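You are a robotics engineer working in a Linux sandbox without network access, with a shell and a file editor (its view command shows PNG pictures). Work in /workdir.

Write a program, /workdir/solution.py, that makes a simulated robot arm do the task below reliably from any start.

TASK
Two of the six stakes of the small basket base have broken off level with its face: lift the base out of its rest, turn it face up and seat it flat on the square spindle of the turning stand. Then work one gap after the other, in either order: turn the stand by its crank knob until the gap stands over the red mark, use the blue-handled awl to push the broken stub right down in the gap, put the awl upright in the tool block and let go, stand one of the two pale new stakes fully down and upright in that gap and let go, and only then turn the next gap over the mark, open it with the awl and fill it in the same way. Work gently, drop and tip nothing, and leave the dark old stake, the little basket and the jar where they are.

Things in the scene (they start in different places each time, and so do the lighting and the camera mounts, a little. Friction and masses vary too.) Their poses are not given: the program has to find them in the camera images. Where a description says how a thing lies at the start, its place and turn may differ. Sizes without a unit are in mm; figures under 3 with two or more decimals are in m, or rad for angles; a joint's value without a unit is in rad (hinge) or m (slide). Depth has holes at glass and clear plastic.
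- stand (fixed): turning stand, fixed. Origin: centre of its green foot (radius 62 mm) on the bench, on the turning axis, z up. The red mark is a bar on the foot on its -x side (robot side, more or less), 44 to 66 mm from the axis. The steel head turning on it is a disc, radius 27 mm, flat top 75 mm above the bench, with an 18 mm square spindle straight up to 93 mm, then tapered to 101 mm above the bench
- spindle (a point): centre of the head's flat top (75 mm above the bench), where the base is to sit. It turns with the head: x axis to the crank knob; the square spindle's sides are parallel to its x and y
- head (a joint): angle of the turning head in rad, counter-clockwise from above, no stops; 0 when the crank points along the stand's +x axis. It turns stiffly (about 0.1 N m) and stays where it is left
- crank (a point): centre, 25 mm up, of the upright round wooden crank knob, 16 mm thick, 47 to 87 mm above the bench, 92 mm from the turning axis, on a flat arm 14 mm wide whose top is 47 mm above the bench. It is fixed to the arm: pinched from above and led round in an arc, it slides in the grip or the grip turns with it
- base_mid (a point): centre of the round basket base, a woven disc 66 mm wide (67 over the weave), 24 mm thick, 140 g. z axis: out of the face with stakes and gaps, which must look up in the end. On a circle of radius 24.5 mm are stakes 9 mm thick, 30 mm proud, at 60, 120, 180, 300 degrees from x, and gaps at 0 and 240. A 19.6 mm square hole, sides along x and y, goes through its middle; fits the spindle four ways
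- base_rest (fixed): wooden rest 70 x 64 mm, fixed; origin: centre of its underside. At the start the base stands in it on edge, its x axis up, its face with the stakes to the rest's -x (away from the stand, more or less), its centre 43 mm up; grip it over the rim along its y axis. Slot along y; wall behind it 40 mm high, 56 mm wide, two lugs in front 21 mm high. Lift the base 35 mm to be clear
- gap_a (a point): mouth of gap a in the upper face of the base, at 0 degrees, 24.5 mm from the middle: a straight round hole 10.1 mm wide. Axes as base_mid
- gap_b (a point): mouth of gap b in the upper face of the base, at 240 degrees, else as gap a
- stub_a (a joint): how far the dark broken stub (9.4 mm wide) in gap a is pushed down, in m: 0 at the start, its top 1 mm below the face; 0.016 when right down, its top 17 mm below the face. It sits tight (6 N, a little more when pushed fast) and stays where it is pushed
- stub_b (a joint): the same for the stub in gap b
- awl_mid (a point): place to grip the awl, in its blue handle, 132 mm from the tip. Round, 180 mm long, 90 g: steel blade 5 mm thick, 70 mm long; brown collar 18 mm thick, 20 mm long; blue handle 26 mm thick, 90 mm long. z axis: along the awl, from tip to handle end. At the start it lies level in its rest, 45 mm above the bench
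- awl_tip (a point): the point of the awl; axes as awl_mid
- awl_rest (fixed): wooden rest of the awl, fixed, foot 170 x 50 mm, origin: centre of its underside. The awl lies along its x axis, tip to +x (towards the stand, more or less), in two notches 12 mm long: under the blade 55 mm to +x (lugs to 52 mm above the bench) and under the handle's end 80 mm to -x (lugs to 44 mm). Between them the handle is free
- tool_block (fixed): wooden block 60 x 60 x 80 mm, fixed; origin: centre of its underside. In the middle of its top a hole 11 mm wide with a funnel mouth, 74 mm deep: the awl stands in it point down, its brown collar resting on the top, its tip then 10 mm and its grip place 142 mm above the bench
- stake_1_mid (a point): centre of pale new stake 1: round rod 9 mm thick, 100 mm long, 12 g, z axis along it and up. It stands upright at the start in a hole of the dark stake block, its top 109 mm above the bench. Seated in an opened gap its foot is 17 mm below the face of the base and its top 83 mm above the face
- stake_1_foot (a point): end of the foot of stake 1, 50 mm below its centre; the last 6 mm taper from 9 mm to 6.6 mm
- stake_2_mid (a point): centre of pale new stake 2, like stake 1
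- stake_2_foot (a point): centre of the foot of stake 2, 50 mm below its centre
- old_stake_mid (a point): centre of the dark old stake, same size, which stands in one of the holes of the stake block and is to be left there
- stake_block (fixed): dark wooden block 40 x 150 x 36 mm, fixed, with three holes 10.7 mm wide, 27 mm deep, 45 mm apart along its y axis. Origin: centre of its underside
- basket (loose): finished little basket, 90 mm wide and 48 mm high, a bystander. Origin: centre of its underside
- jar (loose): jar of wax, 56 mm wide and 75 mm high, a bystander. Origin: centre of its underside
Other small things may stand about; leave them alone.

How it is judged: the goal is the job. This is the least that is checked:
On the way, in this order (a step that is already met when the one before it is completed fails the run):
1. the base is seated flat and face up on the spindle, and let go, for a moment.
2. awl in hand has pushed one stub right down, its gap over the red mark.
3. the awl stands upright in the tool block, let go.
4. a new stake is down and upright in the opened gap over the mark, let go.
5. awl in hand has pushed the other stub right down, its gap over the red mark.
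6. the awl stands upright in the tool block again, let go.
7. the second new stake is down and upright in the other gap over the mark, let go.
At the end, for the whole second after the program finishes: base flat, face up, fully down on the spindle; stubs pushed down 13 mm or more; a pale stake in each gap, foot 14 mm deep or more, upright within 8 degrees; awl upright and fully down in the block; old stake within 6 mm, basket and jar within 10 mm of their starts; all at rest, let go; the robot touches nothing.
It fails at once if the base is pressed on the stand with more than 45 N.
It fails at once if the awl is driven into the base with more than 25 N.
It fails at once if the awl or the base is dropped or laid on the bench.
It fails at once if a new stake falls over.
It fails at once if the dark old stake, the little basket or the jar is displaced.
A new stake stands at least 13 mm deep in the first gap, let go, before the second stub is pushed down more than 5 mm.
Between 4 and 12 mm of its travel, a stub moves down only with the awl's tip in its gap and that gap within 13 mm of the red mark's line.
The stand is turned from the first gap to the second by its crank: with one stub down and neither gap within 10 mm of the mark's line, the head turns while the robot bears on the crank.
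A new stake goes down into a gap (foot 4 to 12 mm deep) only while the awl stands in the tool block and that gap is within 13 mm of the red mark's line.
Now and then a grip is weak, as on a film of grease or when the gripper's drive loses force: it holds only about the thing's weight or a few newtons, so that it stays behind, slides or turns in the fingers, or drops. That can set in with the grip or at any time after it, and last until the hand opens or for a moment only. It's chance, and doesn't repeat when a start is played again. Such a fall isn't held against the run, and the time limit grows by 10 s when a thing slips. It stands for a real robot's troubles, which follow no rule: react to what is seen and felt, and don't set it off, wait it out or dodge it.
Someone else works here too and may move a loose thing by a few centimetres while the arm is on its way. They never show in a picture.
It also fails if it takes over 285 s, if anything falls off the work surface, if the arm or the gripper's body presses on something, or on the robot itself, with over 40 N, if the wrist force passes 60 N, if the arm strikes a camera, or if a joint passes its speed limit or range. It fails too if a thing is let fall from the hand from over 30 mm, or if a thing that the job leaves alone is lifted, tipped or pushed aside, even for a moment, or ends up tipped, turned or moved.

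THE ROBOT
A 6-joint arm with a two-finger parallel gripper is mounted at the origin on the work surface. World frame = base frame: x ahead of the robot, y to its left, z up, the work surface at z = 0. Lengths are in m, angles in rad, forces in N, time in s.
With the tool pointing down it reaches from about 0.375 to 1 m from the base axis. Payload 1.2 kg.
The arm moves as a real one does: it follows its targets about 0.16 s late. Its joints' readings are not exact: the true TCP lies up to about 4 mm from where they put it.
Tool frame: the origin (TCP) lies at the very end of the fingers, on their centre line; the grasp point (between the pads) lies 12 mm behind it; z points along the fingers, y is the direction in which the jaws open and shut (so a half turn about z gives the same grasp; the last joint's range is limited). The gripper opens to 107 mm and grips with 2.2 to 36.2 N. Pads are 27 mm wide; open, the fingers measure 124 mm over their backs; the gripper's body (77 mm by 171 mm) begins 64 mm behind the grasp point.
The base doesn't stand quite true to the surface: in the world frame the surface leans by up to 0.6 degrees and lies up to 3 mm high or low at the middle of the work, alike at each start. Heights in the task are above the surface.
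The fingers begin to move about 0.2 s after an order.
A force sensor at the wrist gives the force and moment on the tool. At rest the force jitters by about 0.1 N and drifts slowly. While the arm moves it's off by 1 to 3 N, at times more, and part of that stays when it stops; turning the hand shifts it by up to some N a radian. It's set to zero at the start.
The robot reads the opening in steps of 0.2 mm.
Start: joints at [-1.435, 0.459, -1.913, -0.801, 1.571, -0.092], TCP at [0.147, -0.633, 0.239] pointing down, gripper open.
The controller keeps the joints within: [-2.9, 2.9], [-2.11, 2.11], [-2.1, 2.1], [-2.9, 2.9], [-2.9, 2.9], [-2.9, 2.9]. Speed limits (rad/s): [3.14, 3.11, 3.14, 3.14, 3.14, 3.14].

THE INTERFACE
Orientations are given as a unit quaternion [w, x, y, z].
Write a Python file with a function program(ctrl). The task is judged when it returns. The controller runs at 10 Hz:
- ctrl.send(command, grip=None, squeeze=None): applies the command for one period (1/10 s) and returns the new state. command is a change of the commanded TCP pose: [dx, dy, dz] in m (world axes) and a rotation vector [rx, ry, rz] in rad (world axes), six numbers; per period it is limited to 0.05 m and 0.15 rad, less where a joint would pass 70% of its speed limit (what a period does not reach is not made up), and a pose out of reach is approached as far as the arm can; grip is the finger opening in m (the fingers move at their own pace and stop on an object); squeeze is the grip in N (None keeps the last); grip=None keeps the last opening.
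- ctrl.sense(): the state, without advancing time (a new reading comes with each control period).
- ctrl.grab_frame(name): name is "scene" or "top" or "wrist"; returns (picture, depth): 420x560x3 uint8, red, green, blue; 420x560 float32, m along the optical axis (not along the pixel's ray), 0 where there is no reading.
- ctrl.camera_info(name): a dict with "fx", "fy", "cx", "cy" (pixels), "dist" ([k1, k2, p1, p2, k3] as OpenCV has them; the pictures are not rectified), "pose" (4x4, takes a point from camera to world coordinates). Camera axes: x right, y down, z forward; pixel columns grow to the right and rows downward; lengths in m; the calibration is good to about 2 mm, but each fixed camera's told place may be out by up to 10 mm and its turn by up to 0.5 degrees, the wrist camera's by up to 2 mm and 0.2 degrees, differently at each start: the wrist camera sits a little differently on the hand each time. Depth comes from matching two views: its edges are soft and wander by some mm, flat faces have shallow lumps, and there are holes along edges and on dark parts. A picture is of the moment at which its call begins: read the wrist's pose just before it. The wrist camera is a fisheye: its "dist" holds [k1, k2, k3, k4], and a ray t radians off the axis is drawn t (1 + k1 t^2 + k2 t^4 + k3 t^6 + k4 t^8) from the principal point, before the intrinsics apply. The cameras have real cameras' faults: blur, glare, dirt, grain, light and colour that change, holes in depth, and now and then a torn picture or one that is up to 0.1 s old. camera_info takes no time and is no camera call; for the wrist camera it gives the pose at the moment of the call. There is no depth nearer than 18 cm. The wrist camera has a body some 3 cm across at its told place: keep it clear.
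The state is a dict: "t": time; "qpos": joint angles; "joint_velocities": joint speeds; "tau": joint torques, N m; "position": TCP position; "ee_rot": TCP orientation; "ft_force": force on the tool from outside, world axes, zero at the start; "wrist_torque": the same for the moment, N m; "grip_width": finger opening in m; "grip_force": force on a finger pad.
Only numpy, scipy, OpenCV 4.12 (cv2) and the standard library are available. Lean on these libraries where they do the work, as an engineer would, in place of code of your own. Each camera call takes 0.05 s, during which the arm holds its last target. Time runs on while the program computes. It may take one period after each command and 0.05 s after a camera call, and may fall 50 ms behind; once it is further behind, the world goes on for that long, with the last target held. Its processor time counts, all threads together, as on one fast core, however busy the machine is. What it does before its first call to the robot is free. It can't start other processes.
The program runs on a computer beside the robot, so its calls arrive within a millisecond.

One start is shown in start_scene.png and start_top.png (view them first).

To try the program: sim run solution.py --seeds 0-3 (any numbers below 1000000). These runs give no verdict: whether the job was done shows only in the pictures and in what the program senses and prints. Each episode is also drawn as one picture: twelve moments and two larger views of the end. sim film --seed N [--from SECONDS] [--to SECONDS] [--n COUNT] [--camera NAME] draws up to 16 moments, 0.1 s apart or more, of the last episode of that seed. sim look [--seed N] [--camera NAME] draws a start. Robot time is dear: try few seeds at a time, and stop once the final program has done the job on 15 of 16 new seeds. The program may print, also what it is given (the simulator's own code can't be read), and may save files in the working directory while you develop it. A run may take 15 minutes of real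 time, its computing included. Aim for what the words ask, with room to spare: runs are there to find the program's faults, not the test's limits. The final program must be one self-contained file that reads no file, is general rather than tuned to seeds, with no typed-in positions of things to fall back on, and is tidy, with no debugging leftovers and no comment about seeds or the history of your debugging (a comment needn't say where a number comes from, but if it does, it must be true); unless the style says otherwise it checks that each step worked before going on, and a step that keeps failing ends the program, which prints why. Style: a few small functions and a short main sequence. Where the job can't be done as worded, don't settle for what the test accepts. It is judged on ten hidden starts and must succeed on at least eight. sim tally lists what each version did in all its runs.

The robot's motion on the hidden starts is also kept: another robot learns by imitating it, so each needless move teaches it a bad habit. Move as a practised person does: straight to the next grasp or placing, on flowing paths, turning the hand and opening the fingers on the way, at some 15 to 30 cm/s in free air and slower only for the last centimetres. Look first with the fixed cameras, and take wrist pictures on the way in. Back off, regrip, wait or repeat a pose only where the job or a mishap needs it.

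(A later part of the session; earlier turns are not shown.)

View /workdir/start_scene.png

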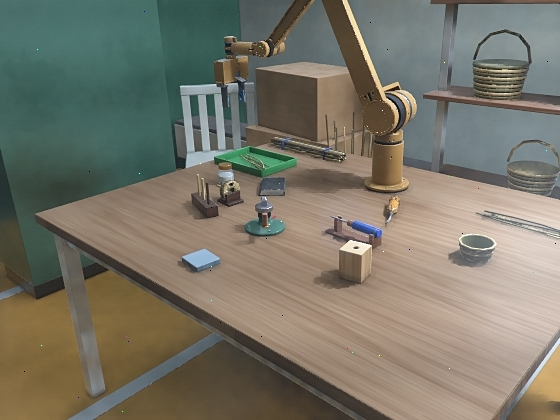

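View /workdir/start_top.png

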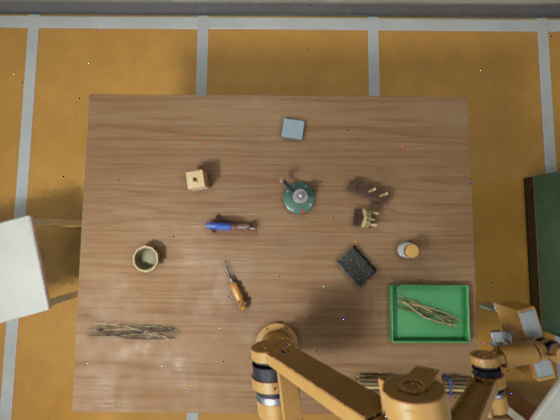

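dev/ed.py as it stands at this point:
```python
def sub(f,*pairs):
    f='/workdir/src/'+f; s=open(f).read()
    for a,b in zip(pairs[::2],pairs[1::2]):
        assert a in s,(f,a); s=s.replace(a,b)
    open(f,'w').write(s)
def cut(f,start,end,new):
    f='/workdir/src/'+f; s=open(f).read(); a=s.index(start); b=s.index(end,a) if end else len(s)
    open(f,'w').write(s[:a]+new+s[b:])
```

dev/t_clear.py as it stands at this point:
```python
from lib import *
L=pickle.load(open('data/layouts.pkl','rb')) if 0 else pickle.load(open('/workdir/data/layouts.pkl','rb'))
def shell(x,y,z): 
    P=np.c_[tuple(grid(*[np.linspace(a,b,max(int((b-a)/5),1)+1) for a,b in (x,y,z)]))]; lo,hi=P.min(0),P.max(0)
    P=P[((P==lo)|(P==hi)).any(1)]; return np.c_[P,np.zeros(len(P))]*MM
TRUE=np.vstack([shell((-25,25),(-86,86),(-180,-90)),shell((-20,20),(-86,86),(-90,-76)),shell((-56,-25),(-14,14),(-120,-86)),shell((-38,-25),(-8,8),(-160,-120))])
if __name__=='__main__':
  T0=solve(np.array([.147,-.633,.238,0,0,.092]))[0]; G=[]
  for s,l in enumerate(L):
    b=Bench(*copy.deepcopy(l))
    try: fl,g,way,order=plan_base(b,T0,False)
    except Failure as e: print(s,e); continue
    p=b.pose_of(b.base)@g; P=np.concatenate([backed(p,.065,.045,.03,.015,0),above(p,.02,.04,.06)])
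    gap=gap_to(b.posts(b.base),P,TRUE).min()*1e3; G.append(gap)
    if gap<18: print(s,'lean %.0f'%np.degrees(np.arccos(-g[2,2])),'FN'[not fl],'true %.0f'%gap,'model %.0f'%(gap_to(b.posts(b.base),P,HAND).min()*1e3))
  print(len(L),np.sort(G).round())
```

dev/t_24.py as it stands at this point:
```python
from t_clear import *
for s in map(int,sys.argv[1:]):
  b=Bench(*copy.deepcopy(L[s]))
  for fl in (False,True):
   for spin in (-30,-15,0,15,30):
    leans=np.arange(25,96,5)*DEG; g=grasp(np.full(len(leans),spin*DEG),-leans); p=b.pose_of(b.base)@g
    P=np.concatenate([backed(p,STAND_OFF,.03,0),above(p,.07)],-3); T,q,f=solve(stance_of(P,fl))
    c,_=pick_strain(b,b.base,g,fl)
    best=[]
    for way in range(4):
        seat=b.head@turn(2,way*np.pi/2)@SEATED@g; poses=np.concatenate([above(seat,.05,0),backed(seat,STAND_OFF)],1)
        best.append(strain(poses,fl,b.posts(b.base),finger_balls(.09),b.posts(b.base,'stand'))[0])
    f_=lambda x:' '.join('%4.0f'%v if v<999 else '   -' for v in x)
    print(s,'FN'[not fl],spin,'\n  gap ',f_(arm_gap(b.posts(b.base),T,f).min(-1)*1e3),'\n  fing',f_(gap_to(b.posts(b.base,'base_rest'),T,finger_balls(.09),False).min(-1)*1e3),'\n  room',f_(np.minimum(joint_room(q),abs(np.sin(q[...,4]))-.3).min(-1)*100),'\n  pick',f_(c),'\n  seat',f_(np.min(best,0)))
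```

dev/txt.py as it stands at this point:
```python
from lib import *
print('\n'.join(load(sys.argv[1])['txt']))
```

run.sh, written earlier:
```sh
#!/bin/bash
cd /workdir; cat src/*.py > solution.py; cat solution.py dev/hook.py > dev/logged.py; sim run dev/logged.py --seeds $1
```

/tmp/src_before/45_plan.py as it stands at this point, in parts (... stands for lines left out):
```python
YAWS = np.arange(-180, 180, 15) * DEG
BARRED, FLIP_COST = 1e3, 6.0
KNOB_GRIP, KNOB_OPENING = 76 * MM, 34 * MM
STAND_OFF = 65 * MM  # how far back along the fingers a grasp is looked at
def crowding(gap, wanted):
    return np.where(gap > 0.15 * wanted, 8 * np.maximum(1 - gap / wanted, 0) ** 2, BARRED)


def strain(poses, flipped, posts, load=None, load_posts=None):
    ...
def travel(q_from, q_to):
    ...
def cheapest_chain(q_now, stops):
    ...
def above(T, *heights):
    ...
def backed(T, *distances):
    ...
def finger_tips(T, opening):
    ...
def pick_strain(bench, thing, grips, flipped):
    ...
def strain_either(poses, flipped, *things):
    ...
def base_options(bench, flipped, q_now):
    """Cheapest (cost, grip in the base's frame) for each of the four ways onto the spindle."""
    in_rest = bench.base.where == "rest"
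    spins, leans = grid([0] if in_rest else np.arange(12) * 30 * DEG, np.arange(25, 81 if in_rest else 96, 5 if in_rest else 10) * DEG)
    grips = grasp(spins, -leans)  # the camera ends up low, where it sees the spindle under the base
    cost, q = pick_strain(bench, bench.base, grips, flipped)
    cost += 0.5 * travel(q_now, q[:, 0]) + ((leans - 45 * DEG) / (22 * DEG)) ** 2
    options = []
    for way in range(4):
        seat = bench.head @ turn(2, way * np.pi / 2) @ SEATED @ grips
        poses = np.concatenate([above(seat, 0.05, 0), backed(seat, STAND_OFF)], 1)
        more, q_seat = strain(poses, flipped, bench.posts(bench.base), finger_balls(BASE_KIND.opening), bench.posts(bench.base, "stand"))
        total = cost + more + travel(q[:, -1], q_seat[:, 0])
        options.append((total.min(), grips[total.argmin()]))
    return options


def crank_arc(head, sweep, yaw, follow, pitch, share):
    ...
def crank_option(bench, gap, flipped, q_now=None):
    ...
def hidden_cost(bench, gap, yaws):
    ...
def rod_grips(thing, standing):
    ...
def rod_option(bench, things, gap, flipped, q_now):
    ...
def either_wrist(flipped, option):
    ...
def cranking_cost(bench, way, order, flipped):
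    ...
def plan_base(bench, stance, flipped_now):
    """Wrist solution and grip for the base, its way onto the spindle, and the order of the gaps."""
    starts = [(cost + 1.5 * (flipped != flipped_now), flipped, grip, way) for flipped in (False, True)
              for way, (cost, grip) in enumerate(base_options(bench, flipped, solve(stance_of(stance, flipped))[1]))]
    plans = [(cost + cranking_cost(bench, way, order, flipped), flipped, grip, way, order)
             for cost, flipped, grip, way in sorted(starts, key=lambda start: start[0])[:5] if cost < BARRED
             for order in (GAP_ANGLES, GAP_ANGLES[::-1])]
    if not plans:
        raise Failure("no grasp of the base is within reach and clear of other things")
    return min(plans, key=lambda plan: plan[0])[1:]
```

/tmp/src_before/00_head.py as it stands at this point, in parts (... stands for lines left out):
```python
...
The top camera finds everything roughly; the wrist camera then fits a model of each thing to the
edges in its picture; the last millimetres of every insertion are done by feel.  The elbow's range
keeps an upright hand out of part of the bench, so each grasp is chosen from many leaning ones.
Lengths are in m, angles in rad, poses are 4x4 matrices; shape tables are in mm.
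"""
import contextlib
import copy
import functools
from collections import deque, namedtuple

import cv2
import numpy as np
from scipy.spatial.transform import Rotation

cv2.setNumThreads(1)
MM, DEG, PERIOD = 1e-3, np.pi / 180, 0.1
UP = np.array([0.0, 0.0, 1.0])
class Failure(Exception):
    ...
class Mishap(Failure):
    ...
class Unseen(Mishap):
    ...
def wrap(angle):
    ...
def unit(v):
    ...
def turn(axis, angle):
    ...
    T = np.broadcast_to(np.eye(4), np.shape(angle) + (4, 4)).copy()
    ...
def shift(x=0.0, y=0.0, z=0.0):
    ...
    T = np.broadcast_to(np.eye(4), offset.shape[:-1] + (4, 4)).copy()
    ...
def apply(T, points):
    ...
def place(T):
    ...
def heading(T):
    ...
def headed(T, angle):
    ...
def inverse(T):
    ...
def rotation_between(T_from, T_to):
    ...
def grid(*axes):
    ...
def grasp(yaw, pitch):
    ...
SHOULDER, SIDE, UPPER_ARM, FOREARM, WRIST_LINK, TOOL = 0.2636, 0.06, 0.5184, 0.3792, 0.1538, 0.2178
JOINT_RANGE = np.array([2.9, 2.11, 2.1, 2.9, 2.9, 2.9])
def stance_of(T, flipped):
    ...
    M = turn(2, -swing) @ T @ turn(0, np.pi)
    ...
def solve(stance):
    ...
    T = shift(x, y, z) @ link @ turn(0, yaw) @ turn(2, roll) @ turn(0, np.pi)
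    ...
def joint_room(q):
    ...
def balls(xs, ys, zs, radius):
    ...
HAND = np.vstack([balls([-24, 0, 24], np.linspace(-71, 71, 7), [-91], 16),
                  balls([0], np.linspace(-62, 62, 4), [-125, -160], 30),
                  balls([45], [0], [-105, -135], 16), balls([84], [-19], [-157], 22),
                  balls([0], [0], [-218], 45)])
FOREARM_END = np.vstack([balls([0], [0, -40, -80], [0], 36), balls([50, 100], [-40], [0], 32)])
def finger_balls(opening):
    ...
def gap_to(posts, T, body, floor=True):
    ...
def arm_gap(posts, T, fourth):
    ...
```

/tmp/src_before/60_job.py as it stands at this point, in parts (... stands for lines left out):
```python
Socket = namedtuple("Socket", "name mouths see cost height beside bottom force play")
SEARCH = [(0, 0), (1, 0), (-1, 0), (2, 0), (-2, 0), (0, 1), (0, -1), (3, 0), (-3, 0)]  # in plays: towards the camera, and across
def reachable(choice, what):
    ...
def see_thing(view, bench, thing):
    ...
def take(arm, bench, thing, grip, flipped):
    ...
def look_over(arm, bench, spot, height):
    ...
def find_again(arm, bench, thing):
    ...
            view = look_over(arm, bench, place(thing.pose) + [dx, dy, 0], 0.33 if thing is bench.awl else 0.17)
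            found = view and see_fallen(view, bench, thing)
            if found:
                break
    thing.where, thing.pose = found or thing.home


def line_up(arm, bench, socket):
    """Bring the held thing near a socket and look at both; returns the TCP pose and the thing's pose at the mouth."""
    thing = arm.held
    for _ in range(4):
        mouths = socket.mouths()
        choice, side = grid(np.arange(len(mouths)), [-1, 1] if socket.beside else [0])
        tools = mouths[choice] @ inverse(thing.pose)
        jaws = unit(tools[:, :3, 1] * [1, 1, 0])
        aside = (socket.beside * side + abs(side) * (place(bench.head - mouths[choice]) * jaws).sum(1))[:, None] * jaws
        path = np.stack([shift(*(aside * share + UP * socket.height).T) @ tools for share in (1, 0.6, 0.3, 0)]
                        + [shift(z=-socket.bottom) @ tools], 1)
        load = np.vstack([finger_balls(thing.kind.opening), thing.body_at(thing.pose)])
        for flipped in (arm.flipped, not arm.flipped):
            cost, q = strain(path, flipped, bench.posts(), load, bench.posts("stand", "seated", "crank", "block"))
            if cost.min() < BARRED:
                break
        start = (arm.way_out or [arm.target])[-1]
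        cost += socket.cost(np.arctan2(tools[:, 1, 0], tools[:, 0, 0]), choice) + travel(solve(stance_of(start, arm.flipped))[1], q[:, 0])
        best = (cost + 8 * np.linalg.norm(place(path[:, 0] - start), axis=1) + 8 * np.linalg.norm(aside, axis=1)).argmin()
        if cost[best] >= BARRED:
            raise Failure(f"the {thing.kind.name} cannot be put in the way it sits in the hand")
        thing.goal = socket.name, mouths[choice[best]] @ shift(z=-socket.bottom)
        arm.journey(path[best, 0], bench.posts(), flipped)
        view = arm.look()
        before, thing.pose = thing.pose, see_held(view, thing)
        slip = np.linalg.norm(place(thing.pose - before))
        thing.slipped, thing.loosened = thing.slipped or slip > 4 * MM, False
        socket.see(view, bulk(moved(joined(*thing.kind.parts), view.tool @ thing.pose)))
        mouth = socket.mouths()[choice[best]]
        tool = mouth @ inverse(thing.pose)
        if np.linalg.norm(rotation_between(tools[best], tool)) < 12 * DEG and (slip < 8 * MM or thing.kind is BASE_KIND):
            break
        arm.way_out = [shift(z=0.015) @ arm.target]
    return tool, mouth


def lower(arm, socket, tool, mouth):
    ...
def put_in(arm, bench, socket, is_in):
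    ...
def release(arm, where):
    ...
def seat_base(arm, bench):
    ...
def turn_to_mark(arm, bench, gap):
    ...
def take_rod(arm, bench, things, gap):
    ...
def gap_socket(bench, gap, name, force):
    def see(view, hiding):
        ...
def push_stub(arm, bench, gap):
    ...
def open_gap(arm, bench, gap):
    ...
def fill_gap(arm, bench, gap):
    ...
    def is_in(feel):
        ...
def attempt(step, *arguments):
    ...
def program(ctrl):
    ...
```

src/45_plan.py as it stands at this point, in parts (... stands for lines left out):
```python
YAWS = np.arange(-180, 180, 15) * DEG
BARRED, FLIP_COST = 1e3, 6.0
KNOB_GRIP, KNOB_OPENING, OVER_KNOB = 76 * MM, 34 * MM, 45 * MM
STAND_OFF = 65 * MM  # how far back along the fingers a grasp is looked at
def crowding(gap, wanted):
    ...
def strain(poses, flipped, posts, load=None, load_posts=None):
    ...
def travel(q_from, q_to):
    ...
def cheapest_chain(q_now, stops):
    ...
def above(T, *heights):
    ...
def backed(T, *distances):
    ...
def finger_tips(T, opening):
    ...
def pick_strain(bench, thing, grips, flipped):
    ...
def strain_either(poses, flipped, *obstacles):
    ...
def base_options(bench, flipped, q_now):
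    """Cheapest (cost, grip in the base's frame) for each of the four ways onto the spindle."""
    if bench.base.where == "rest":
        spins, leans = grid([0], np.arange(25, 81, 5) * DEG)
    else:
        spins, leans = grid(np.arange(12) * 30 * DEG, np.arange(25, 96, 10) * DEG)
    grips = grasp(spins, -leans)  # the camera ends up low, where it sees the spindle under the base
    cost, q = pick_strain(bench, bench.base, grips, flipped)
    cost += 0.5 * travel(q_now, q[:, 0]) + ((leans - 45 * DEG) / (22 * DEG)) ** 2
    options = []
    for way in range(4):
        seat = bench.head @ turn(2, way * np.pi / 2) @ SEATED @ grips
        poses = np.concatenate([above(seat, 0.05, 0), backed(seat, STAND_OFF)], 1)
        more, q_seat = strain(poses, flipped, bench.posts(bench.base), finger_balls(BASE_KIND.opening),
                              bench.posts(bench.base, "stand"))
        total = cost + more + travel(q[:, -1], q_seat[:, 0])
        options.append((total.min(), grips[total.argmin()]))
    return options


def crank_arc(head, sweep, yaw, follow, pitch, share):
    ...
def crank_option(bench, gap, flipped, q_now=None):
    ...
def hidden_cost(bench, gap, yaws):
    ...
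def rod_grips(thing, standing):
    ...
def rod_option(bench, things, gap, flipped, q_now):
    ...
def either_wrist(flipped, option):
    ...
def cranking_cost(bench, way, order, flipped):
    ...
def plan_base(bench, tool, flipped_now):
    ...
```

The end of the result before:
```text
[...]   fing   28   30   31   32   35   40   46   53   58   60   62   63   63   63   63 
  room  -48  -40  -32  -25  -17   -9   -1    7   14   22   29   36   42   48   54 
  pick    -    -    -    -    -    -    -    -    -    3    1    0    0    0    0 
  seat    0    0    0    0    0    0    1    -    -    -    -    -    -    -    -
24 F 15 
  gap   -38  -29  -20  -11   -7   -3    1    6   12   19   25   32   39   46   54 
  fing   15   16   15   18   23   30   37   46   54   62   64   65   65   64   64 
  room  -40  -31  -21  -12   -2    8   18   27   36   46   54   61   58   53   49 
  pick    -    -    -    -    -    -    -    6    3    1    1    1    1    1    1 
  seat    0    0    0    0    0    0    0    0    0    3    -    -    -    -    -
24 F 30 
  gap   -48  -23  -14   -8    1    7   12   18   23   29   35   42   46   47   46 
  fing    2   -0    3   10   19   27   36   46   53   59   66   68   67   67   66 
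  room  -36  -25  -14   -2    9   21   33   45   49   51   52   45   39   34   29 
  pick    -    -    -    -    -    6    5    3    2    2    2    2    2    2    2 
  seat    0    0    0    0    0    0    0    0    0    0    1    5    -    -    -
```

```bash
cd /workdir/dev; export OMP_NUM_THREADS=1; python - <<'E'
from ed import *
sub('45_plan.py','8 * np.maximum(1 - gap / wanted, 0) ** 2, BARRED','28 * np.maximum(1 - gap / wanted, 0) ** 3, BARRED',
'''"""Cheapest (cost, grip in the base's frame) for each of the four ways onto the spindle."""''',
'''"""Cheapest (cost, grip in the base's frame, way, wrist solution) for each way of seating the base."""''',
'''    for way in range(4):
        seat =''','''    for way, wrist in itertools.product(range(4), (flipped, not flipped)):
        seat =''',
'''strain(poses, flipped, bench.posts(bench.base), finger_balls(BASE_KIND.opening),''','''strain(poses, wrist, bench.posts(bench.base), finger_balls(BASE_KIND.opening),''',
'''        total = cost + more + travel(q[:, -1], q_seat[:, 0])
        options.append((total.min(), grips[total.argmin()]))
''','''        total = cost + more + travel(q[:, -1], q_seat[:, 0]) + FLIP_COST * (wrist != flipped)
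        options.append((total.min(), grips[total.argmin()], way, wrist))
''',
'''    starts = [(cost + 1.5 * (flipped != flipped_now), flipped, grip, way) for flipped in (False, True)
              for way, (cost, grip) in enumerate(base_options(bench, flipped, solve(stance_of(tool, flipped))[1]))]
    plans = [(cost + cranking_cost(bench, way, order, flipped), flipped, grip, way, order)
             for cost, flipped, grip, way in sorted(starts, key=lambda start: start[0])[:5] if cost < BARRED
''','''    starts = [(cost + 1.5 * (flipped != flipped_now), flipped, *seating) for flipped in (False, True)
              for cost, *seating in base_options(bench, flipped, solve(stance_of(tool, flipped))[1])]
    plans = [(cost + cranking_cost(bench, way, order, wrist), flipped, grip, way, order)
             for cost, flipped, grip, way, wrist in sorted(starts, key=lambda start: start[0])[:5] if cost < BARRED
''')
sub('00_head.py','import functools\n','import functools\nimport itertools\n')
cut('60_job.py','    for flipped in (arm.flipped, not arm.flipped):\n        cost, q = strain(path','def line_up','''
    def option(flipped):
        cost, q = strain(path, flipped, bench.posts(), load, bench.posts("stand", "seated", "crank", "block"))
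        cost += socket.cost(np.arctan2(tools[:, 1, 0], tools[:, 0, 0]), choice)
        cost += travel(solve(stance_of(start, arm.flipped))[1], q[:, 0])
        cost += 8 * (np.linalg.norm(place(path[:, 0] - start), axis=1) + np.linalg.norm(aside, axis=1))
        return cost.min(), cost.argmin()

    cost, flipped, best = either_wrist(arm.flipped, option)
    if cost >= BARRED:
        raise Failure(f"the {thing.kind.name} cannot be put in the way it sits in the hand")
    return choice[best], path[best, 0], flipped


''')
E
cat > t_plan2.py <<'E'
# whole plan with true clearances of hand body at every planned stop
from t_clear import *
T0=solve(np.array([.147,-.633,.238,0,0,.092]))[0]
class A: pass
def tg(b,P,*w): return gap_to(b.posts(*w),np.array(P),TRUE).min()*1e3
for s,l in enumerate(L):
    b=Bench(*copy.deepcopy(l)); t=time.process_time()
    try: fl,g,b.way,order=plan_base(b,T0,False)
    except Failure as e: print(s,e); continue
    out=['%.2fs'%(time.process_time()-t)]; G=[]
    arm=A(); arm.way_out=[]
    def pick(th,g,fl):
        p=b.pose_of(th)@g; G.append(tg(b,np.concatenate([backed(p,.065,.045,.03,.015,0),above(p,.02,.04,.06)]),th))
        arm.flipped=fl; arm.target=shift(z=.06)@p; arm.held=th; th.where='hand'; th.pose=inverse(g); out.append('%s%d'%('FN'[not fl],np.degrees(np.arccos(-g[2,2]))))
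    def put(sock):
        c,look,fl=way_in(arm,b,sock); m=sock.mouths()[c]; p=shift(z=-sock.bottom)@m@inverse(arm.held.pose)
        G.append(tg(b,[look,*above(p,0,.02,.04),*backed(p,.03,.065)])); out.append('>'+'FN'[not fl]+('!' if fl!=arm.flipped else '')); arm.flipped=fl; arm.target=shift(z=.05)@p; return c
    qn=lambda: solve(stance_of(arm.target,arm.flipped))[1]
    pick(b.base,g,fl); way=put(spindle_socket(b)); out.append('' if way==b.way else 'OTHERWAY')
    b.seated=b.head@turn(2,way*np.pi/2); b.base.where='stand'
    for gap in order:
        c,fl,o=either_wrist(arm.flipped,lambda w:crank_option(b,gap,w,qn())); arc=crank_arc(b.head,*o,np.linspace(0,1,15)); G.append(tg(b,arc,'crank',*b.stakes_in('stand')))
        b.turn_head(o[0]); out.append('| %s%s(%d) %.0f'%('FN'[not fl],'!'*(fl!=arm.flipped),o[0]/DEG,c)); arm.flipped=fl; arm.target=arc[-1]
        c,fl,o=either_wrist(fl,lambda w:rod_option(b,[b.awl],gap,w,qn())); pick(*o,fl); put(gap_socket(b,gap,'x',1)); put(block_socket(b)); b.awl.where='block'
        c,fl,o=either_wrist(arm.flipped,lambda w:rod_option(b,b.stakes_in('rack'),gap,w,qn())); pick(*o,fl); put(gap_socket(b,gap,'x',1)); o[0].where='stand';o[0].gap=gap
    print(s,*out,'min %.0f at %d'%(min(G),np.argmin(G)))
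E
python t_plan2.py
```

```text
0 0.65s F65 >F  | F(67) 2 F59 >F >F F0 >F | F(-119) 1 F29 >F >F F0 >F min 19 at 1
1 0.51s F59 >F  | F(27) 1 F59 >F >F F7 >F | F(-239) 3 F29 >F >F F7 >F min 23 at 8
2 0.46s N45 >N  | N(9) 1 N59 >N >N N14 >N | N(-120) 3 N29 >N >N N14 >N min 20 at 0
3 0.56s N45 >N  | N(100) 2 N50 >N >N N0 >N | N(119) 2 N29 >N >N N0 >N min 29 at 8
4 0.36s F70 >F  | F(65) 2 F50 >F >F F7 >F | F(119) 2 F29 >F >F F14 >F min 22 at 0
5 0.65s N35 >F!  | F(28) 1 F65 >F >F F7 >F | F(-120) 2 F29 >F >F F7 >F min 27 at 0
6 0.58s N45 >N  | N(-73) 2 N50 >N >N N14 >N | N(-120) 2 N29 >N >N N22 >N min 38 at 3
7 0.69s N35 >N  | N(-16) 1 N50 >N >N N7 >N | N(-120) 2 N29 >N >N N0 >N min 38 at 0
8 0.46s F50 >F  | F(-79) 2 F65 >F >F F7 >F | F(119) 2 F29 >F >F F14 >F min 36 at 8
9 0.57s F75 >F  | F(73) 2 F50 >F >F F0 >F | F(-120) 1 F29 >F >F F7 >F min 26 at 0
10 0.38s F54 >F  | F(29) 1 F70 >F >F F7 >F | F(-120) 4 F29 >F >F F7 >F min 24 at 8
11 0.19s N70 >N  | F!(-72) 9 F50 >F >F F0 >F | F(-120) 2 F29 >F >F F7 >F min 21 at 0
12 0.65s N50 >N  | F!(-58) 9 F65 >F >F F0 >F | F(-120) 3 F29 >F >F F0 >F min 24 at 8
13 0.55s N45 >N  | N(7) 1 N45 >N >N N14 >N | N(-120) 2 N29 >N >N N14 >N min 23 at 0
14 0.63s F59 >F  | F(30) 1 F65 >F >F F0 >F | F(120) 1 F29 >F >F F7 >F min 39 at 3
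15 0.52s N50 >N  | N(-4) 1 N45 >N >N N14 >N | N(-120) 2 N29 >N >N N7 >N min 25 at 1
16 0.63s F54 >F  | F(58) 2 F54 >F >F F7 >F | F(120) 2 F29 >F >F F7 >F min 22 at 8
17 0.70s N45 >F!  | F(20) 1 F59 >F >F F7 >F | F(-120) 2 F29 >F >F F7 >F min 36 at 0
18 0.41s F65 >F  | F(63) 1 F59 >F >F F0 >F | F(120) 2 F29 >F >F F0 >F min 18 at 0
19 0.58s F59 >F  | F(43) 1 F59 >F >F F7 >F | F(120) 2 F29 >F >F F7 >F min 26 at 0
20 0.46s N75 >N  | N(49) 1 N59 >N >N N22 >N | N(-120) 2 N29 >N >N N22 >N min 25 at 3
21 0.54s F50 >F  | F(39) 1 F65 >F >F F7 >F | F(-120) 2 F29 >F >F F7 >F min 32 at 3
22 0.65s N50 >N  | N(0) 1 N40 >N >N N14 >N | F!(-120) 10 F29 >F >F F0 >F min 20 at 3
23 0.46s F54 >F  | F(6) 1 F70 >F >F F0 >F | F(-120) 2 F29 >F >F F0 >F min 33 at 3
24 0.12s F75 >N!  | N(15) 1 N50 >N >N N14 >N | N(-120) 2 N29 >N >N N14 >N min 25 at 0
25 0.55s N45 >N  | F!(-46) 9 F54 >F >F F7 >F | F(-120) 2 F29 >F >F F7 >F min 23 at 0
26 0.52s N40 >N  | N(-60) 1 N50 >N >N N7 >N | N(-120) 2 N29 >N >N N0 >N min 28 at 8
27 0.47s N29 >N  | N(-41) 1 N50 >N >N N22 >N | N(-120) 3 N29 >N >N N14 >N min 24 at 8
28 0.65s N59 >N  | N(103) 2 N50 >N >N N7 >N | N(120) 2 N37 >N >N N14 >N min 32 at 0
29 0.54s F59 >F  | F(-62) 1 F54 >F >F F7 >F | F(120) 1 F29 >F >F F7 >F min 37 at 2
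30 0.45s N29 >N  | N(81) 2 N50 >N >N N7 >N | N(120) 2 N29 >N >N N7 >N min 32 at 0
31 0.48s N45 >N  | N(-8) 1 N50 >N >N N22 >N | N(-120) 2 N29 >N >N N22 >N min 27 at 8
32 0.46s N59 >N  | N(13) 1 F59 >F >F F7 >F | F(-120) 6 F29 >F >F F7 >F min 9 at 0
33 0.52s N50 >N  | N(-11) 1 N45 >N >N N14 >N | N(-120) 2 N29 >N >N N7 >N min 24 at 8
34 0.51s N40 >F!  | F(33) 1 F54 >F >F F7 >F | F(-120) 1 F29 >F >F F7 >F min 35 at 2
35 0.37s N29 >N  | N(179) 3 N54 >N >N N7 >N | F!(120) 10 F29 >F >F F7 >F min 17 at 0
36 0.53s F59 >F  | F(-50) 3 F65 >F >F F7 >F | F(120) 4 F29 >F >F F7 >F min 37 at 8
37 0.50s N35 >N  | N(-5) 1 N50 >N >N N14 >N | N(-120) 2 N29 >N >N N7 >N min 27 at 0
38 0.46s N40 >N  | N(-67) 2 N40 >N >N N14 >N | N(-120) 2 N29 >N >N N14 >N min 24 at 8
39 0.40s N40 >N  | N(10) 1 N45 >N >N N14 >N | N(-120) 3 N29 >N >N N7 >N min 24 at 8
```

```bash
cd /workdir/dev; export OMP_NUM_THREADS=1; python - <<'E'
from ed import *
sub('45_plan.py','+ FLIP_COST * (wrist != flipped)','+ 2 * FLIP_COST * (wrist != flipped)')
E
python t_24.py 32 | grep -A5 -E "^32 . (0|-15|15) "; python t_plan2.py | grep -E "^(5|17|24|32|34) "
```

```text
32 N -15 
  gap    -9   -6   -7   -9  -13  -13  -10  -16  -19  -18  -14  -19  -18  -15  -15 
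  fing    8    9    8    8    8    8    8    9    8    8    8    6    3    2    4 
  room   38   35   32   29   26   23   21   19   17   15   13   11   10    8    7 
  pick    -    -    -    -    -    -    -    -    -    -    -    -    -    -    - 
  seat    0    0    0    0    0    0    0    0    0    0    1   13    -    -    -
32 N 0 
  gap     8    7    6    6    4    4    6    9    6    5    4    2    2    3    5 
  fing   11   11   12   11   11   10   10   10    9    9    9    9    9    9   10 
  room   23   25   20   16   12    9    6    4    1   -1   -3   -4   -6   -7   -9 
  pick   11   12   14   14   17   18   15   11    -    -    -    -    -    -    - 
  seat    0    0    0    0    0    0    0    0    0    0    0   11    -    -    -
32 N 15 
  gap     1   18   22   24   26   26   26   26   26   27   29   30   30   30   30 
  fing   13   13   13   14   14   14   15   15   16   17   16   15   15   14   14 
  room    1   11   10    5    1   -3   -6   -9  -12  -15  -18  -20  -22  -24  -25 
  pick    -    2    2    2    -    -    -    -    -    -    -    -    -    -    - 
  seat    0    0    0    0    0    0    0    0    0    0    0   11    -    -    -
--
32 F -15 
  gap   -37  -13   -7   -9  -13  -13  -10  -16  -19  -18  -14  -19  -18  -15  -15 
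  fing    8    9    8    8    8    8    8    9    8    8    8    6    3    2    4 
  room  -52  -47  -43  -38  -33  -28  -24  -19  -15  -11   -7   -3    1    4    7 
  pick    -    -    -    -    -    -    -    -    -    -    -    -    -    -    - 
  seat    0    0    0    0    0    0    1    2    -    -    -    -    -    -    -
32 F 0 
  gap   -29   -3    6    6    4    4    6    9    6    5    4    2    2    3    5 
  fing   11   11   12   11   11   10   10   10    9    9    9    9    9    9   10 
  room  -40  -32  -25  -17  -10   -3    4   10   16   21   26   31   35   39   42 
  pick    -    -    -    -    -    -   15   10   13   16    -    -    -    -   15 
  seat    0    0    0    0    0    0    0    1    -    -    -    -    -    -    -
32 F 15 
  gap   -27  -20   -0    7   24   26   26   26   26   27   29   30   30   30   30 
  fing   13   13   13   14   14   14   15   15   16   17   16   15   15   14   14 
  room  -29  -19   -9    1   11   20   29   38   45   51   57   62   66   64   62 
  pick    -    -    -    -    1    1    1    1    1    1    1    1    1    1    1 
  seat    0    0    0    0    0    0    0    0    1    2    -    -    -    -    -
5 0.59s N35 >N  | F!(-61) 9 F65 >F >F F7 >F | F(-120) 2 F29 >F >F F7 >F min 27 at 0
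17 0.64s N45 >N  | F!(170) 10 F59 >F >F F7 >F | F(120) 3 F29 >F >F F7 >F min 31 at 8
24 0.11s F75 >N!  | N(15) 1 N50 >N >N N14 >N | N(-120) 2 N29 >N >N N14 >N min 25 at 0
32 0.42s N59 >N  | N(13) 1 F59 >F >F F7 >F | F(-120) 6 F29 >F >F F7 >F min 9 at 0
34 0.60s N40 >N  | F!(-176) 10 F54 >F >F F7 >F | F(120) 2 F29 >F >F F14 >F min 35 at 2
```

```bash
cd /workdir/dev; export OMP_NUM_THREADS=1; python - <<'E'
from ed import *
sub('45_plan.py','''    if bench.base.where == "rest":
        spins, leans = grid([0], np.arange(25, 81, 5) * DEG)
''','''    in_rest = bench.base.where == "rest"
    if in_rest:
        spins, leans = grid(np.array([0, -10, 10]) * DEG, np.arange(25, 81, 5) * DEG)
''','''((leans - 45 * DEG) / (22 * DEG)) ** 2
''','''((leans - 45 * DEG) / (22 * DEG)) ** 2 + 4 * in_rest * (spins != 0)
''')
sub('t_plan2.py',"pick(b.base,g,fl);","pick(b.base,g,fl); out.append('spin%.0f'%np.degrees(np.arcsin(g[0,1])));")
E
python t_plan2.py; cd ..; python dev/t_fall.py 2>&1 | tail -8
```

```text
0 0.63s F65 >F  | F(67) 2 F59 >F >F F0 >F | F(-119) 1 F29 >F >F F0 >F min 19 at 1
1 0.48s F59 >F  | F(27) 1 F59 >F >F F7 >F | F(-239) 3 F29 >F >F F7 >F min 23 at 8
2 0.47s N45 >N  | N(9) 1 N59 >N >N N14 >N | N(-120) 3 N29 >N >N N14 >N min 20 at 0
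3 0.59s N45 >N  | N(100) 2 N50 >N >N N0 >N | N(119) 2 N29 >N >N N0 >N min 29 at 8
4 0.37s F70 >F  | F(65) 2 F50 >F >F F7 >F | F(119) 2 F29 >F >F F14 >F min 22 at 0
5 0.64s F54 >F  | F(88) 1 F65 >F >F F7 >F | F(120) 2 F29 >F >F F7 >F min 32 at 0
6 0.56s N45 >N  | N(-73) 2 N50 >N >N N14 >N | N(-120) 2 N29 >N >N N22 >N min 38 at 3
7 0.68s N35 >N  | N(-16) 1 N50 >N >N N7 >N | N(-120) 2 N29 >N >N N0 >N min 38 at 0
8 0.60s F50 >F  | F(-79) 2 F65 >F >F F7 >F | F(119) 2 F29 >F >F F14 >F min 36 at 8
9 0.59s F75 >F  | F(73) 2 F50 >F >F F0 >F | F(-120) 1 F29 >F >F F7 >F min 26 at 0
10 0.59s F54 >F  | F(29) 1 F70 >F >F F7 >F | F(-120) 4 F29 >F >F F7 >F min 24 at 8
11 0.44s N70 >N  | F!(-72) 9 F50 >F >F F0 >F | F(-120) 2 F29 >F >F F7 >F min 21 at 0
12 0.60s N50 >N  | F!(-58) 9 F65 >F >F F0 >F | F(-120) 3 F29 >F >F F0 >F min 24 at 8
13 0.55s N45 >N  | N(7) 1 N45 >N >N N14 >N | N(-120) 2 N29 >N >N N14 >N min 23 at 0
14 0.65s F59 >F  | F(30) 1 F65 >F >F F0 >F | F(120) 1 F29 >F >F F7 >F min 39 at 3
15 0.51s N50 >N  | N(-4) 1 N45 >N >N N14 >N | N(-120) 2 N29 >N >N N7 >N min 25 at 1
16 0.51s F54 >F  | F(58) 2 F54 >F >F F7 >F | F(120) 2 F29 >F >F F7 >F min 22 at 8
17 0.69s N45 >N  | F!(170) 10 F59 >F >F F7 >F | F(120) 3 F29 >F >F F7 >F min 31 at 8
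18 0.51s F65 >F  | F(63) 1 F59 >F >F F0 >F | F(120) 2 F29 >F >F F0 >F min 18 at 0
19 0.57s F59 >F  | F(43) 1 F59 >F >F F7 >F | F(120) 2 F29 >F >F F7 >F min 26 at 0
20 0.58s N75 >N  | N(49) 1 N59 >N >N N22 >N | N(-120) 2 N29 >N >N N22 >N min 25 at 3
21 0.65s F50 >F  | F(39) 1 F65 >F >F F7 >F | F(-120) 2 F29 >F >F F7 >F min 32 at 3
22 0.62s N50 >N  | N(0) 1 N40 >N >N N14 >N | F!(-120) 10 F29 >F >F F0 >F min 20 at 3
23 0.58s F54 >F  | F(6) 1 F70 >F >F F0 >F | F(-120) 2 F29 >F >F F0 >F min 33 at 3
24 0.19s F75 >N!  | N(15) 1 N50 >N >N N14 >N | N(-120) 2 N29 >N >N N14 >N min 25 at 0
25 0.58s N45 >N  | F!(-46) 9 F54 >F >F F7 >F | F(-120) 2 F29 >F >F F7 >F min 23 at 0
26 0.57s N40 >N  | N(-60) 1 N50 >N >N N7 >N | N(-120) 2 N29 >N >N N0 >N min 28 at 8
27 0.48s N29 >N  | N(-41) 1 N50 >N >N N22 >N | N(-120) 3 N29 >N >N N14 >N min 24 at 8
28 0.59s N59 >N  | N(103) 2 N50 >N >N N7 >N | N(120) 2 N37 >N >N N14 >N min 32 at 0
29 0.55s F59 >F  | F(-62) 1 F54 >F >F F7 >F | F(120) 1 F29 >F >F F7 >F min 37 at 2
30 0.49s N29 >N  | N(81) 2 N50 >N >N N7 >N | N(120) 2 N29 >N >N N7 >N min 32 at 0
31 0.54s N45 >N  | N(-8) 1 N50 >N >N N22 >N | N(-120) 2 N29 >N >N N22 >N min 27 at 8
32 0.52s N40 >N  | N(13) 1 F59 >F >F F7 >F | F(-120) 6 F29 >F >F F7 >F min 19 at 0
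33 0.57s N50 >N  | N(-11) 1 N45 >N >N N14 >N | N(-120) 2 N29 >N >N N7 >N min 24 at 8
34 0.68s F59 >F  | F(93) 2 F54 >F >F F7 >F | F(120) 3 F29 >F >F F7 >F min 38 at 0
35 0.42s N29 >N  | N(179) 3 N54 >N >N N7 >N | F!(120) 10 F29 >F >F F7 >F min 17 at 0
36 0.59s F59 >F  | F(-50) 3 F65 >F >F F7 >F | F(120) 4 F29 >F >F F7 >F min 37 at 8
37 0.57s N35 >N  | N(-5) 1 N50 >N >N N14 >N | N(-120) 2 N29 >N >N N7 >N min 27 at 0
38 0.55s N40 >N  | N(-67) 2 N40 >N >N N14 >N | N(-120) 2 N29 >N >N N14 >N min 24 at 8
39 0.56s N40 >N  | N(10) 1 N45 >N >N N14 >N | N(-120) 3 N29 >N >N N7 >N min 24 at 8
Traceback (most recent call last):
  File "<stdin>", line 10, in <module>
  File "/workdir/dev/ed.py", line 2, in sub
    f='/workdir/src/'+f; s=open(f).read()
                           ~~~~^^^
FileNotFoundError: [Errno 2] No such file or directory: '/workdir/src/t_plan2.py'
```

```bash
cd /workdir; dev/run.sh 5,24,32; sim tally | tail -1; awk 'length>120' solution.py; cat dev/t_fall.py | head -40
```

```text
seed 5: ran (80.73 s, 1.73 s of it while the program computed)
  peaks (forces smoothed over 0.04 s; joint_speed as a share of its limit): {'wrist_N': 15.27, 'joint_speed': 0.47}
  printed:
    79.2 Both gaps are filled.
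    base:26.8/26.8(7,14N) awl:17.2/-0.1(1,13N) awl:68.5/68.5(2,8N) stake:16.6/16.6(1,7N) [held x28] awl:17.9/0.7(4,15N) awl:69.4/69.4(2,10N) stake:16.3/16.3(2,8N) moved:3(h48),2(h85),26(h80)
    LOG 682869 weak 0
seed 24: ran (97.27 s, 2.27 s of it while the program computed)
  peaks (forces smoothed over 0.04 s; joint_speed as a share of its limit): {'wrist_N': 17.6, 'joint_speed': 0.5}
  printed:
    34.5 open_gap: the awl slipped in the fingers, or missed, and the stub is not down
    95.7 Both gaps are filled.
    base:25.9/25.9(2,15N) [held x28] awl:64.4/64.3(4,19N) awl:17.5/-0.0(3,14N) awl:69.1/69.0(1,6N) stake:16.9/16.8(1,8N) awl:18.1/0.8(2,16N) awl:69.4/69.3(2,12N) stake:21.6/16.9(2,14N) moved:3(h47),3(h84),12(h90)
    LOG 701771 weak 3 25.0:5.8N/25.9 25.1:5.3N/25.9 25.2:5.3N/25.9
seed 32: ran (83.43 s, 1.48 s of it while the program computed)
  peaks (forces smoothed over 0.04 s; joint_speed as a share of its limit): {'wrist_N': 16.34, 'joint_speed': 0.49}
  printed:
    81.9 Both gaps are filled.
    base:25.4/25.3(6,15N) awl:15.4/-1.7(1,15N) awl:67.0/67.0(2,10N) stake:1.0/0.5(1,8N) [held x2] stake:15.8/15.7(1,7N) awl:18.8/1.2(1,17N) awl:69.3/69.2(2,11N) stake:16.3/16.1(1,9N) moved:4(h48),6(h84),12(h40)
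    LOG 278906 weak 2 21.4:9.6N/25.9 21.5:9.2N/25.9
seed 5 drawn, picture: /workdir/pics/film_128_5.png
seed 24 drawn, picture: /workdir/pics/film_128_24.png
seed 32 drawn, picture: /workdir/pics/film_128_32.png
3 run
The program as it stands hasn't run.
from lib import *
L=pickle.load(open('/workdir/data/layouts.pkl','rb')); rng=np.random.default_rng(1)
R={}; tm={}
for s,l in enumerate(L):
  for what in sys.argv[1:]:
   for rep in range(3):
    b=Bench(*copy.deepcopy(l)); b.others[:,2]-=.008
    if what[:4]!='base':
        b.seated=b.head.copy(); b.base.where='stand'; b.turn_head(b.off_mark(0))
    if what=='stake': b.awl.where='block'
    th={'stake':b.stakes[0],'awl':b.awl}.get(what,b.base); a=place(b.pose_of(th)); th.where='lost'
    for k in range(200):
        p=a+(place(b.head)-a)*rng.random()+rng.normal(0,.04,3); ang=rng.random()*6.28
        lie={'stake':shift(z=.0045)@turn(1,-np.pi/2)@shift(z=-.05),'awl':shift(z=.013)@turn(1,-np.pi/2)@shift(z=-.12),'base':shift(z=.012),
             'base_edge':shift(z=.033)@turn(1,-np.pi/2)@turn(2,rng.random()*6.28),'base_down':shift(z=0.033) @ turn(1, 224 * DEG) @ turn(2, -30 * DEG)}[what]
        T=shift(p[0],p[1])@turn(2,ang)@lie
        if gap_to(b.posts(),np.eye(4),th.body_at(T),floor=False)>0.002: break
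    th.where,th.pose='bench',T; fl=np.hypot(*place(b.head)[:2])<.64; qn=np.array([0,0,0,2.5,-1.57,0]) if fl else np.array([0,0,0,-.8,1.57,0]); t=time.process_time()
    if th is b.base: c=min(o[0] for w in (0,1) for o in base_options(b,w,qn))
    else: c=either_wrist(fl,lambda w:rod_option(b,[th],0,w,qn))[0]
    R.setdefault(what,[]).append(c); tm[what]=max(tm.get(what,0),time.process_time()-t)
for k,c in R.items(): print(k,'feasible %.2f'%(np.array(c)<BARRED).mean(),'median',np.median(c).round(1),'time %.2f'%tm[k])
```

```bash
cd /workdir; sim tally | tail -3; cd dev; export OMP_NUM_THREADS=1; python txt.py 278906 | sed -n 1,32p; python t_fall.py stake awl base base_edge base_down
```

View /workdir/pics/film_128_24.png

```text
version 29, dev/part.py: 1 runs, on seeds 24; peak wrist force 1 N, highest fall 0 mm, largest shift of a thing to be left alone 0 mm
version 30, dev/logged.py: 3 runs, on seeds 5,24,32; peak wrist force 18 N, highest fall 0 mm, largest shift of a thing to be left alone 0 mm
The program as it stands hasn't run.
4.0   see_stand [ -4.21  -3.29   0.14 -29.63   0.     0.     0.  ] [0.74 0.   0.  ]
4.0   see_base_in_rest [  0.11 -10.68  -0.07 -33.12   0.03  -0.26  -1.79   0.05  -0.62] [0.49 0.53 0.57]
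4.0   see_base_in_rest [ -4.21  -3.29   0.14 -29.63   0.     0.     0.  ] [0.74 0.   0.  ]
9.0   see_held [-0.19  0.97  0.45 -1.63  1.01  1.21] [0.76 0.62]
9.0   see_held [-0.33  0.99  0.52 -2.37  1.04  3.44] [0.77 0.64]
9.0   see_stand [-3.28 -0.39  0.31 -3.29  0.    0.    0.  ] [0.66 0.   0.  ]
11.8 press base:25.4/25.3(6,15N)
14.5   see_stand [ -1.16  -1.29  -0.09  12.     0.07  -0.14 -14.99] [0.53 0.64 0.  ]
19.8   see_awl_in_rest [-0.27 -8.48  0.14 -2.13] [0.73 0.68 0.57]
24.0   see_held [ 0.03  0.    1.7  -0.4   0.42 -0.27] [0.95 0.83 0.57]
24.0   see_held [  0.17   0.01   1.95 -66.51   0.35  -1.03] [0.95 0.85 0.63]
24.0   see_stand [ 0.27  0.02  0.08  0.85  0.16 -0.07 12.39] [0.6  0.72 0.  ]
27.3 press awl:15.4/-1.7(1,15N)
29.8   see_held [-0.   -0.01 -0.15 -0.48  0.08  0.  ] [0.97 0.87 0.69]
29.8   see_held [-0.69 -0.11  0.04 63.47 -0.27  1.03] [0.97 0.87 0.69]
29.8   see_block [-4.   -7.99  0.1  -4.99] [0.7 0. ]
33.2 press awl:67.0/67.0(2,10N)
36.7   see_stake_in_rack [-3.51  1.59  0.15 11.42  3.53 -0.96] [0.6  0.79 0.81 0.84]
40.1   see_held [-0.04  0.06 -0.12  1.43 -0.39  0.11] [0.75 0.79 0.89]
40.1   see_held [-0.14  0.03  0.09  2.54 -0.36  0.4 ] [0.75 0.77 0.82]
40.1   see_stand [ 0.27  1.62  0.15 -8.5  -0.23 -0.21 -3.77] [0.68 0.78 0.  ]
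42.2 press stake:1.0/0.5(1,8N)
45.4   see_held [-0.06 -0.04 -0.07  6.61 -0.38  0.11] [0.73 0.8  0.82]
45.4   see_held [-0.19 -0.07 -0.05  5.71 -0.42  0.47] [0.74 0.8  0.82]
45.4   see_stand [ 0.35  0.1   0.15 -2.73  0.07 -0.16  6.09] [0.67 0.76 0.  ]
48.2 press stake:15.8/15.7(1,7N)
51.2   see_stand [-0.49 -2.55 -0.02  6.07 -0.   -0.04 -3.79] [0.54 0.85 0.  ]
57.8   see_awl_in_block [-0.48  1.17  0.11  1.83 -2.64 -0.03  1.12 -6.43] [0.8  0.   0.89 0.68]
61.5   see_held [-0.04  0.49 -0.54  2.42 -0.99  0.56] [0.94 0.87 0.56]
61.5   see_held [ -0.66   0.49 -16.86   6.94   0.03  -0.32] [0.94 0.85 0.65]
61.5   see_stand [ -0.9    1.23   0.08  16.27   0.03   0.   -19.85] [0.72 0.73 0.  ]
65.1 press awl:18.8/1.2(1,17N)
stake feasible 0.70 median 12.3 time 0.18
awl feasible 0.92 median 8.2 time 0.27
base feasible 0.97 median 1.0 time 0.12
base_edge feasible 0.82 median 7.5 time 0.13
base_down feasible 0.33 median 1001.4 time 0.13
```

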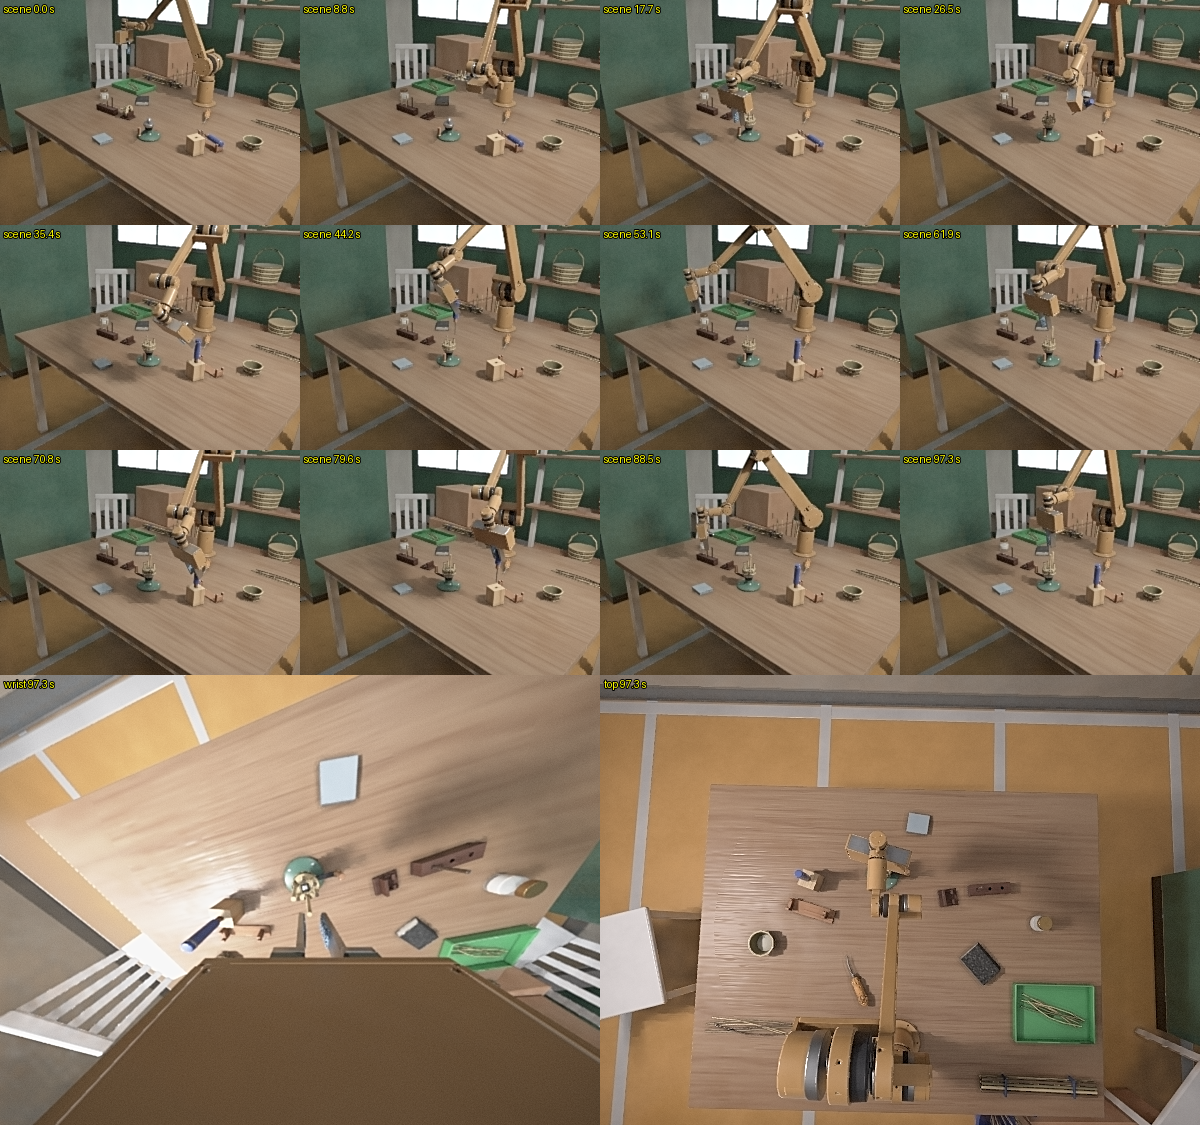

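```bash
cd /workdir; cat src/*.py | cmp - solution.py && echo same; diff <(cat /tmp/src_v24/*.py) solution.py; python -m pyflakes solution.py 2>&1 | head; grep -nE "seed|debug|open\(|pickle|TODO|print\(" solution.py; python - <<'E'
import ast,re
s=open('/workdir/solution.py').read(); t=ast.parse(s)
names={n.name for n in ast.walk(t) if isinstance(n,(ast.FunctionDef,ast.ClassDef))}|{x.id for n in t.body if isinstance(n,ast.Assign) for g in n.targets for x in ast.walk(g) if isinstance(x,ast.Name)}
print('unused',[n for n in names if len(re.findall(r'\b'+n+r'\b',s))<2], len(s.splitlines()))
E
```

```text
same
10a11
> import itertools
144,146c145,148
< HAND = np.vstack([balls([-24, 0, 24], np.linspace(-71, 71, 7), [-91], 16),
<                   balls([0], np.linspace(-62, 62, 4), [-125, -160], 30),
<                   balls([45], [0], [-105, -135], 16), balls([84], [-19], [-157], 22),
---
> HAND = np.vstack([balls([-18, 18], np.linspace(-74, 74, 8), [-89], 17),
>                   balls([0], np.linspace(-64, 64, 5), [-115, -138, -161], 32),
>                   balls([-41], [0], [-96, -112], 23), balls([-28], [0], [-130, -150], 18),
>                   balls([84], [-19], [-157], 22),
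960c962
<     return np.where(gap > 0.15 * wanted, 8 * np.maximum(1 - gap / wanted, 0) ** 2, BARRED)
---
>     return np.where(gap > 0.15 * wanted, 28 * np.maximum(1 - gap / wanted, 0) ** 3, BARRED)
1025,1027c1027,1030
<     """Cheapest (cost, grip in the base's frame) for each of the four ways onto the spindle."""
<     if bench.base.where == "rest":
<         spins, leans = grid([0], np.arange(25, 81, 5) * DEG)
---
>     """Cheapest (cost, grip in the base's frame, way, wrist solution) for each way of seating the base."""
>     in_rest = bench.base.where == "rest"
>     if in_rest:
>         spins, leans = grid(np.array([0, -10, 10]) * DEG, np.arange(25, 81, 5) * DEG)
1032c1035
<     cost += 0.5 * travel(q_now, q[:, 0]) + ((leans - 45 * DEG) / (22 * DEG)) ** 2
---
>     cost += 0.5 * travel(q_now, q[:, 0]) + ((leans - 45 * DEG) / (22 * DEG)) ** 2 + 4 * in_rest * (spins != 0)
1034c1037
<     for way in range(4):
---
>     for way, wrist in itertools.product(range(4), (flipped, not flipped)):
1037c1040
<         more, q_seat = strain(poses, flipped, bench.posts(bench.base), finger_balls(BASE_KIND.opening),
---
>         more, q_seat = strain(poses, wrist, bench.posts(bench.base), finger_balls(BASE_KIND.opening),
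1039,1040c1042,1043
<         total = cost + more + travel(q[:, -1], q_seat[:, 0])
<         options.append((total.min(), grips[total.argmin()]))
---
>         total = cost + more + travel(q[:, -1], q_seat[:, 0]) + 2 * FLIP_COST * (wrist != flipped)
>         options.append((total.min(), grips[total.argmin()], way, wrist))
1139,1142c1142,1145
<     starts = [(cost + 1.5 * (flipped != flipped_now), flipped, grip, way) for flipped in (False, True)
<               for way, (cost, grip) in enumerate(base_options(bench, flipped, solve(stance_of(tool, flipped))[1]))]
<     plans = [(cost + cranking_cost(bench, way, order, flipped), flipped, grip, way, order)
<              for cost, flipped, grip, way in sorted(starts, key=lambda start: start[0])[:5] if cost < BARRED
---
>     starts = [(cost + 1.5 * (flipped != flipped_now), flipped, *seating) for flipped in (False, True)
>               for cost, *seating in base_options(bench, flipped, solve(stance_of(tool, flipped))[1])]
>     plans = [(cost + cranking_cost(bench, way, order, wrist), flipped, grip, way, order)
>              for cost, flipped, grip, way, wrist in sorted(starts, key=lambda start: start[0])[:5] if cost < BARRED
1425c1428,1429
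<     for flipped in (arm.flipped, not arm.flipped):
---
> 
>     def option(flipped):
1427,1432c1431,1439
<         if cost.min() < BARRED:
<             cost += socket.cost(np.arctan2(tools[:, 1, 0], tools[:, 0, 0]), choice)
<             cost += travel(solve(stance_of(start, arm.flipped))[1], q[:, 0])
<             cost += 8 * (np.linalg.norm(place(path[:, 0] - start), axis=1) + np.linalg.norm(aside, axis=1))
<             return choice[cost.argmin()], path[cost.argmin(), 0], flipped
<     raise Failure(f"the {thing.kind.name} cannot be put in the way it sits in the hand")
---
>         cost += socket.cost(np.arctan2(tools[:, 1, 0], tools[:, 0, 0]), choice)
>         cost += travel(solve(stance_of(start, arm.flipped))[1], q[:, 0])
>         cost += 8 * (np.linalg.norm(place(path[:, 0] - start), axis=1) + np.linalg.norm(aside, axis=1))
>         return cost.min(), cost.argmin()
> 
>     cost, flipped, best = either_wrist(arm.flipped, option)
>     if cost >= BARRED:
>         raise Failure(f"the {thing.kind.name} cannot be put in the way it sits in the hand")
>     return choice[best], path[best, 0], flipped
1630:            print(f"{step.__name__}: {reason}")
1643:        print("Both gaps are filled.")
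1645:        print("Stopped:", failure)
unused ['program'] 1645
```

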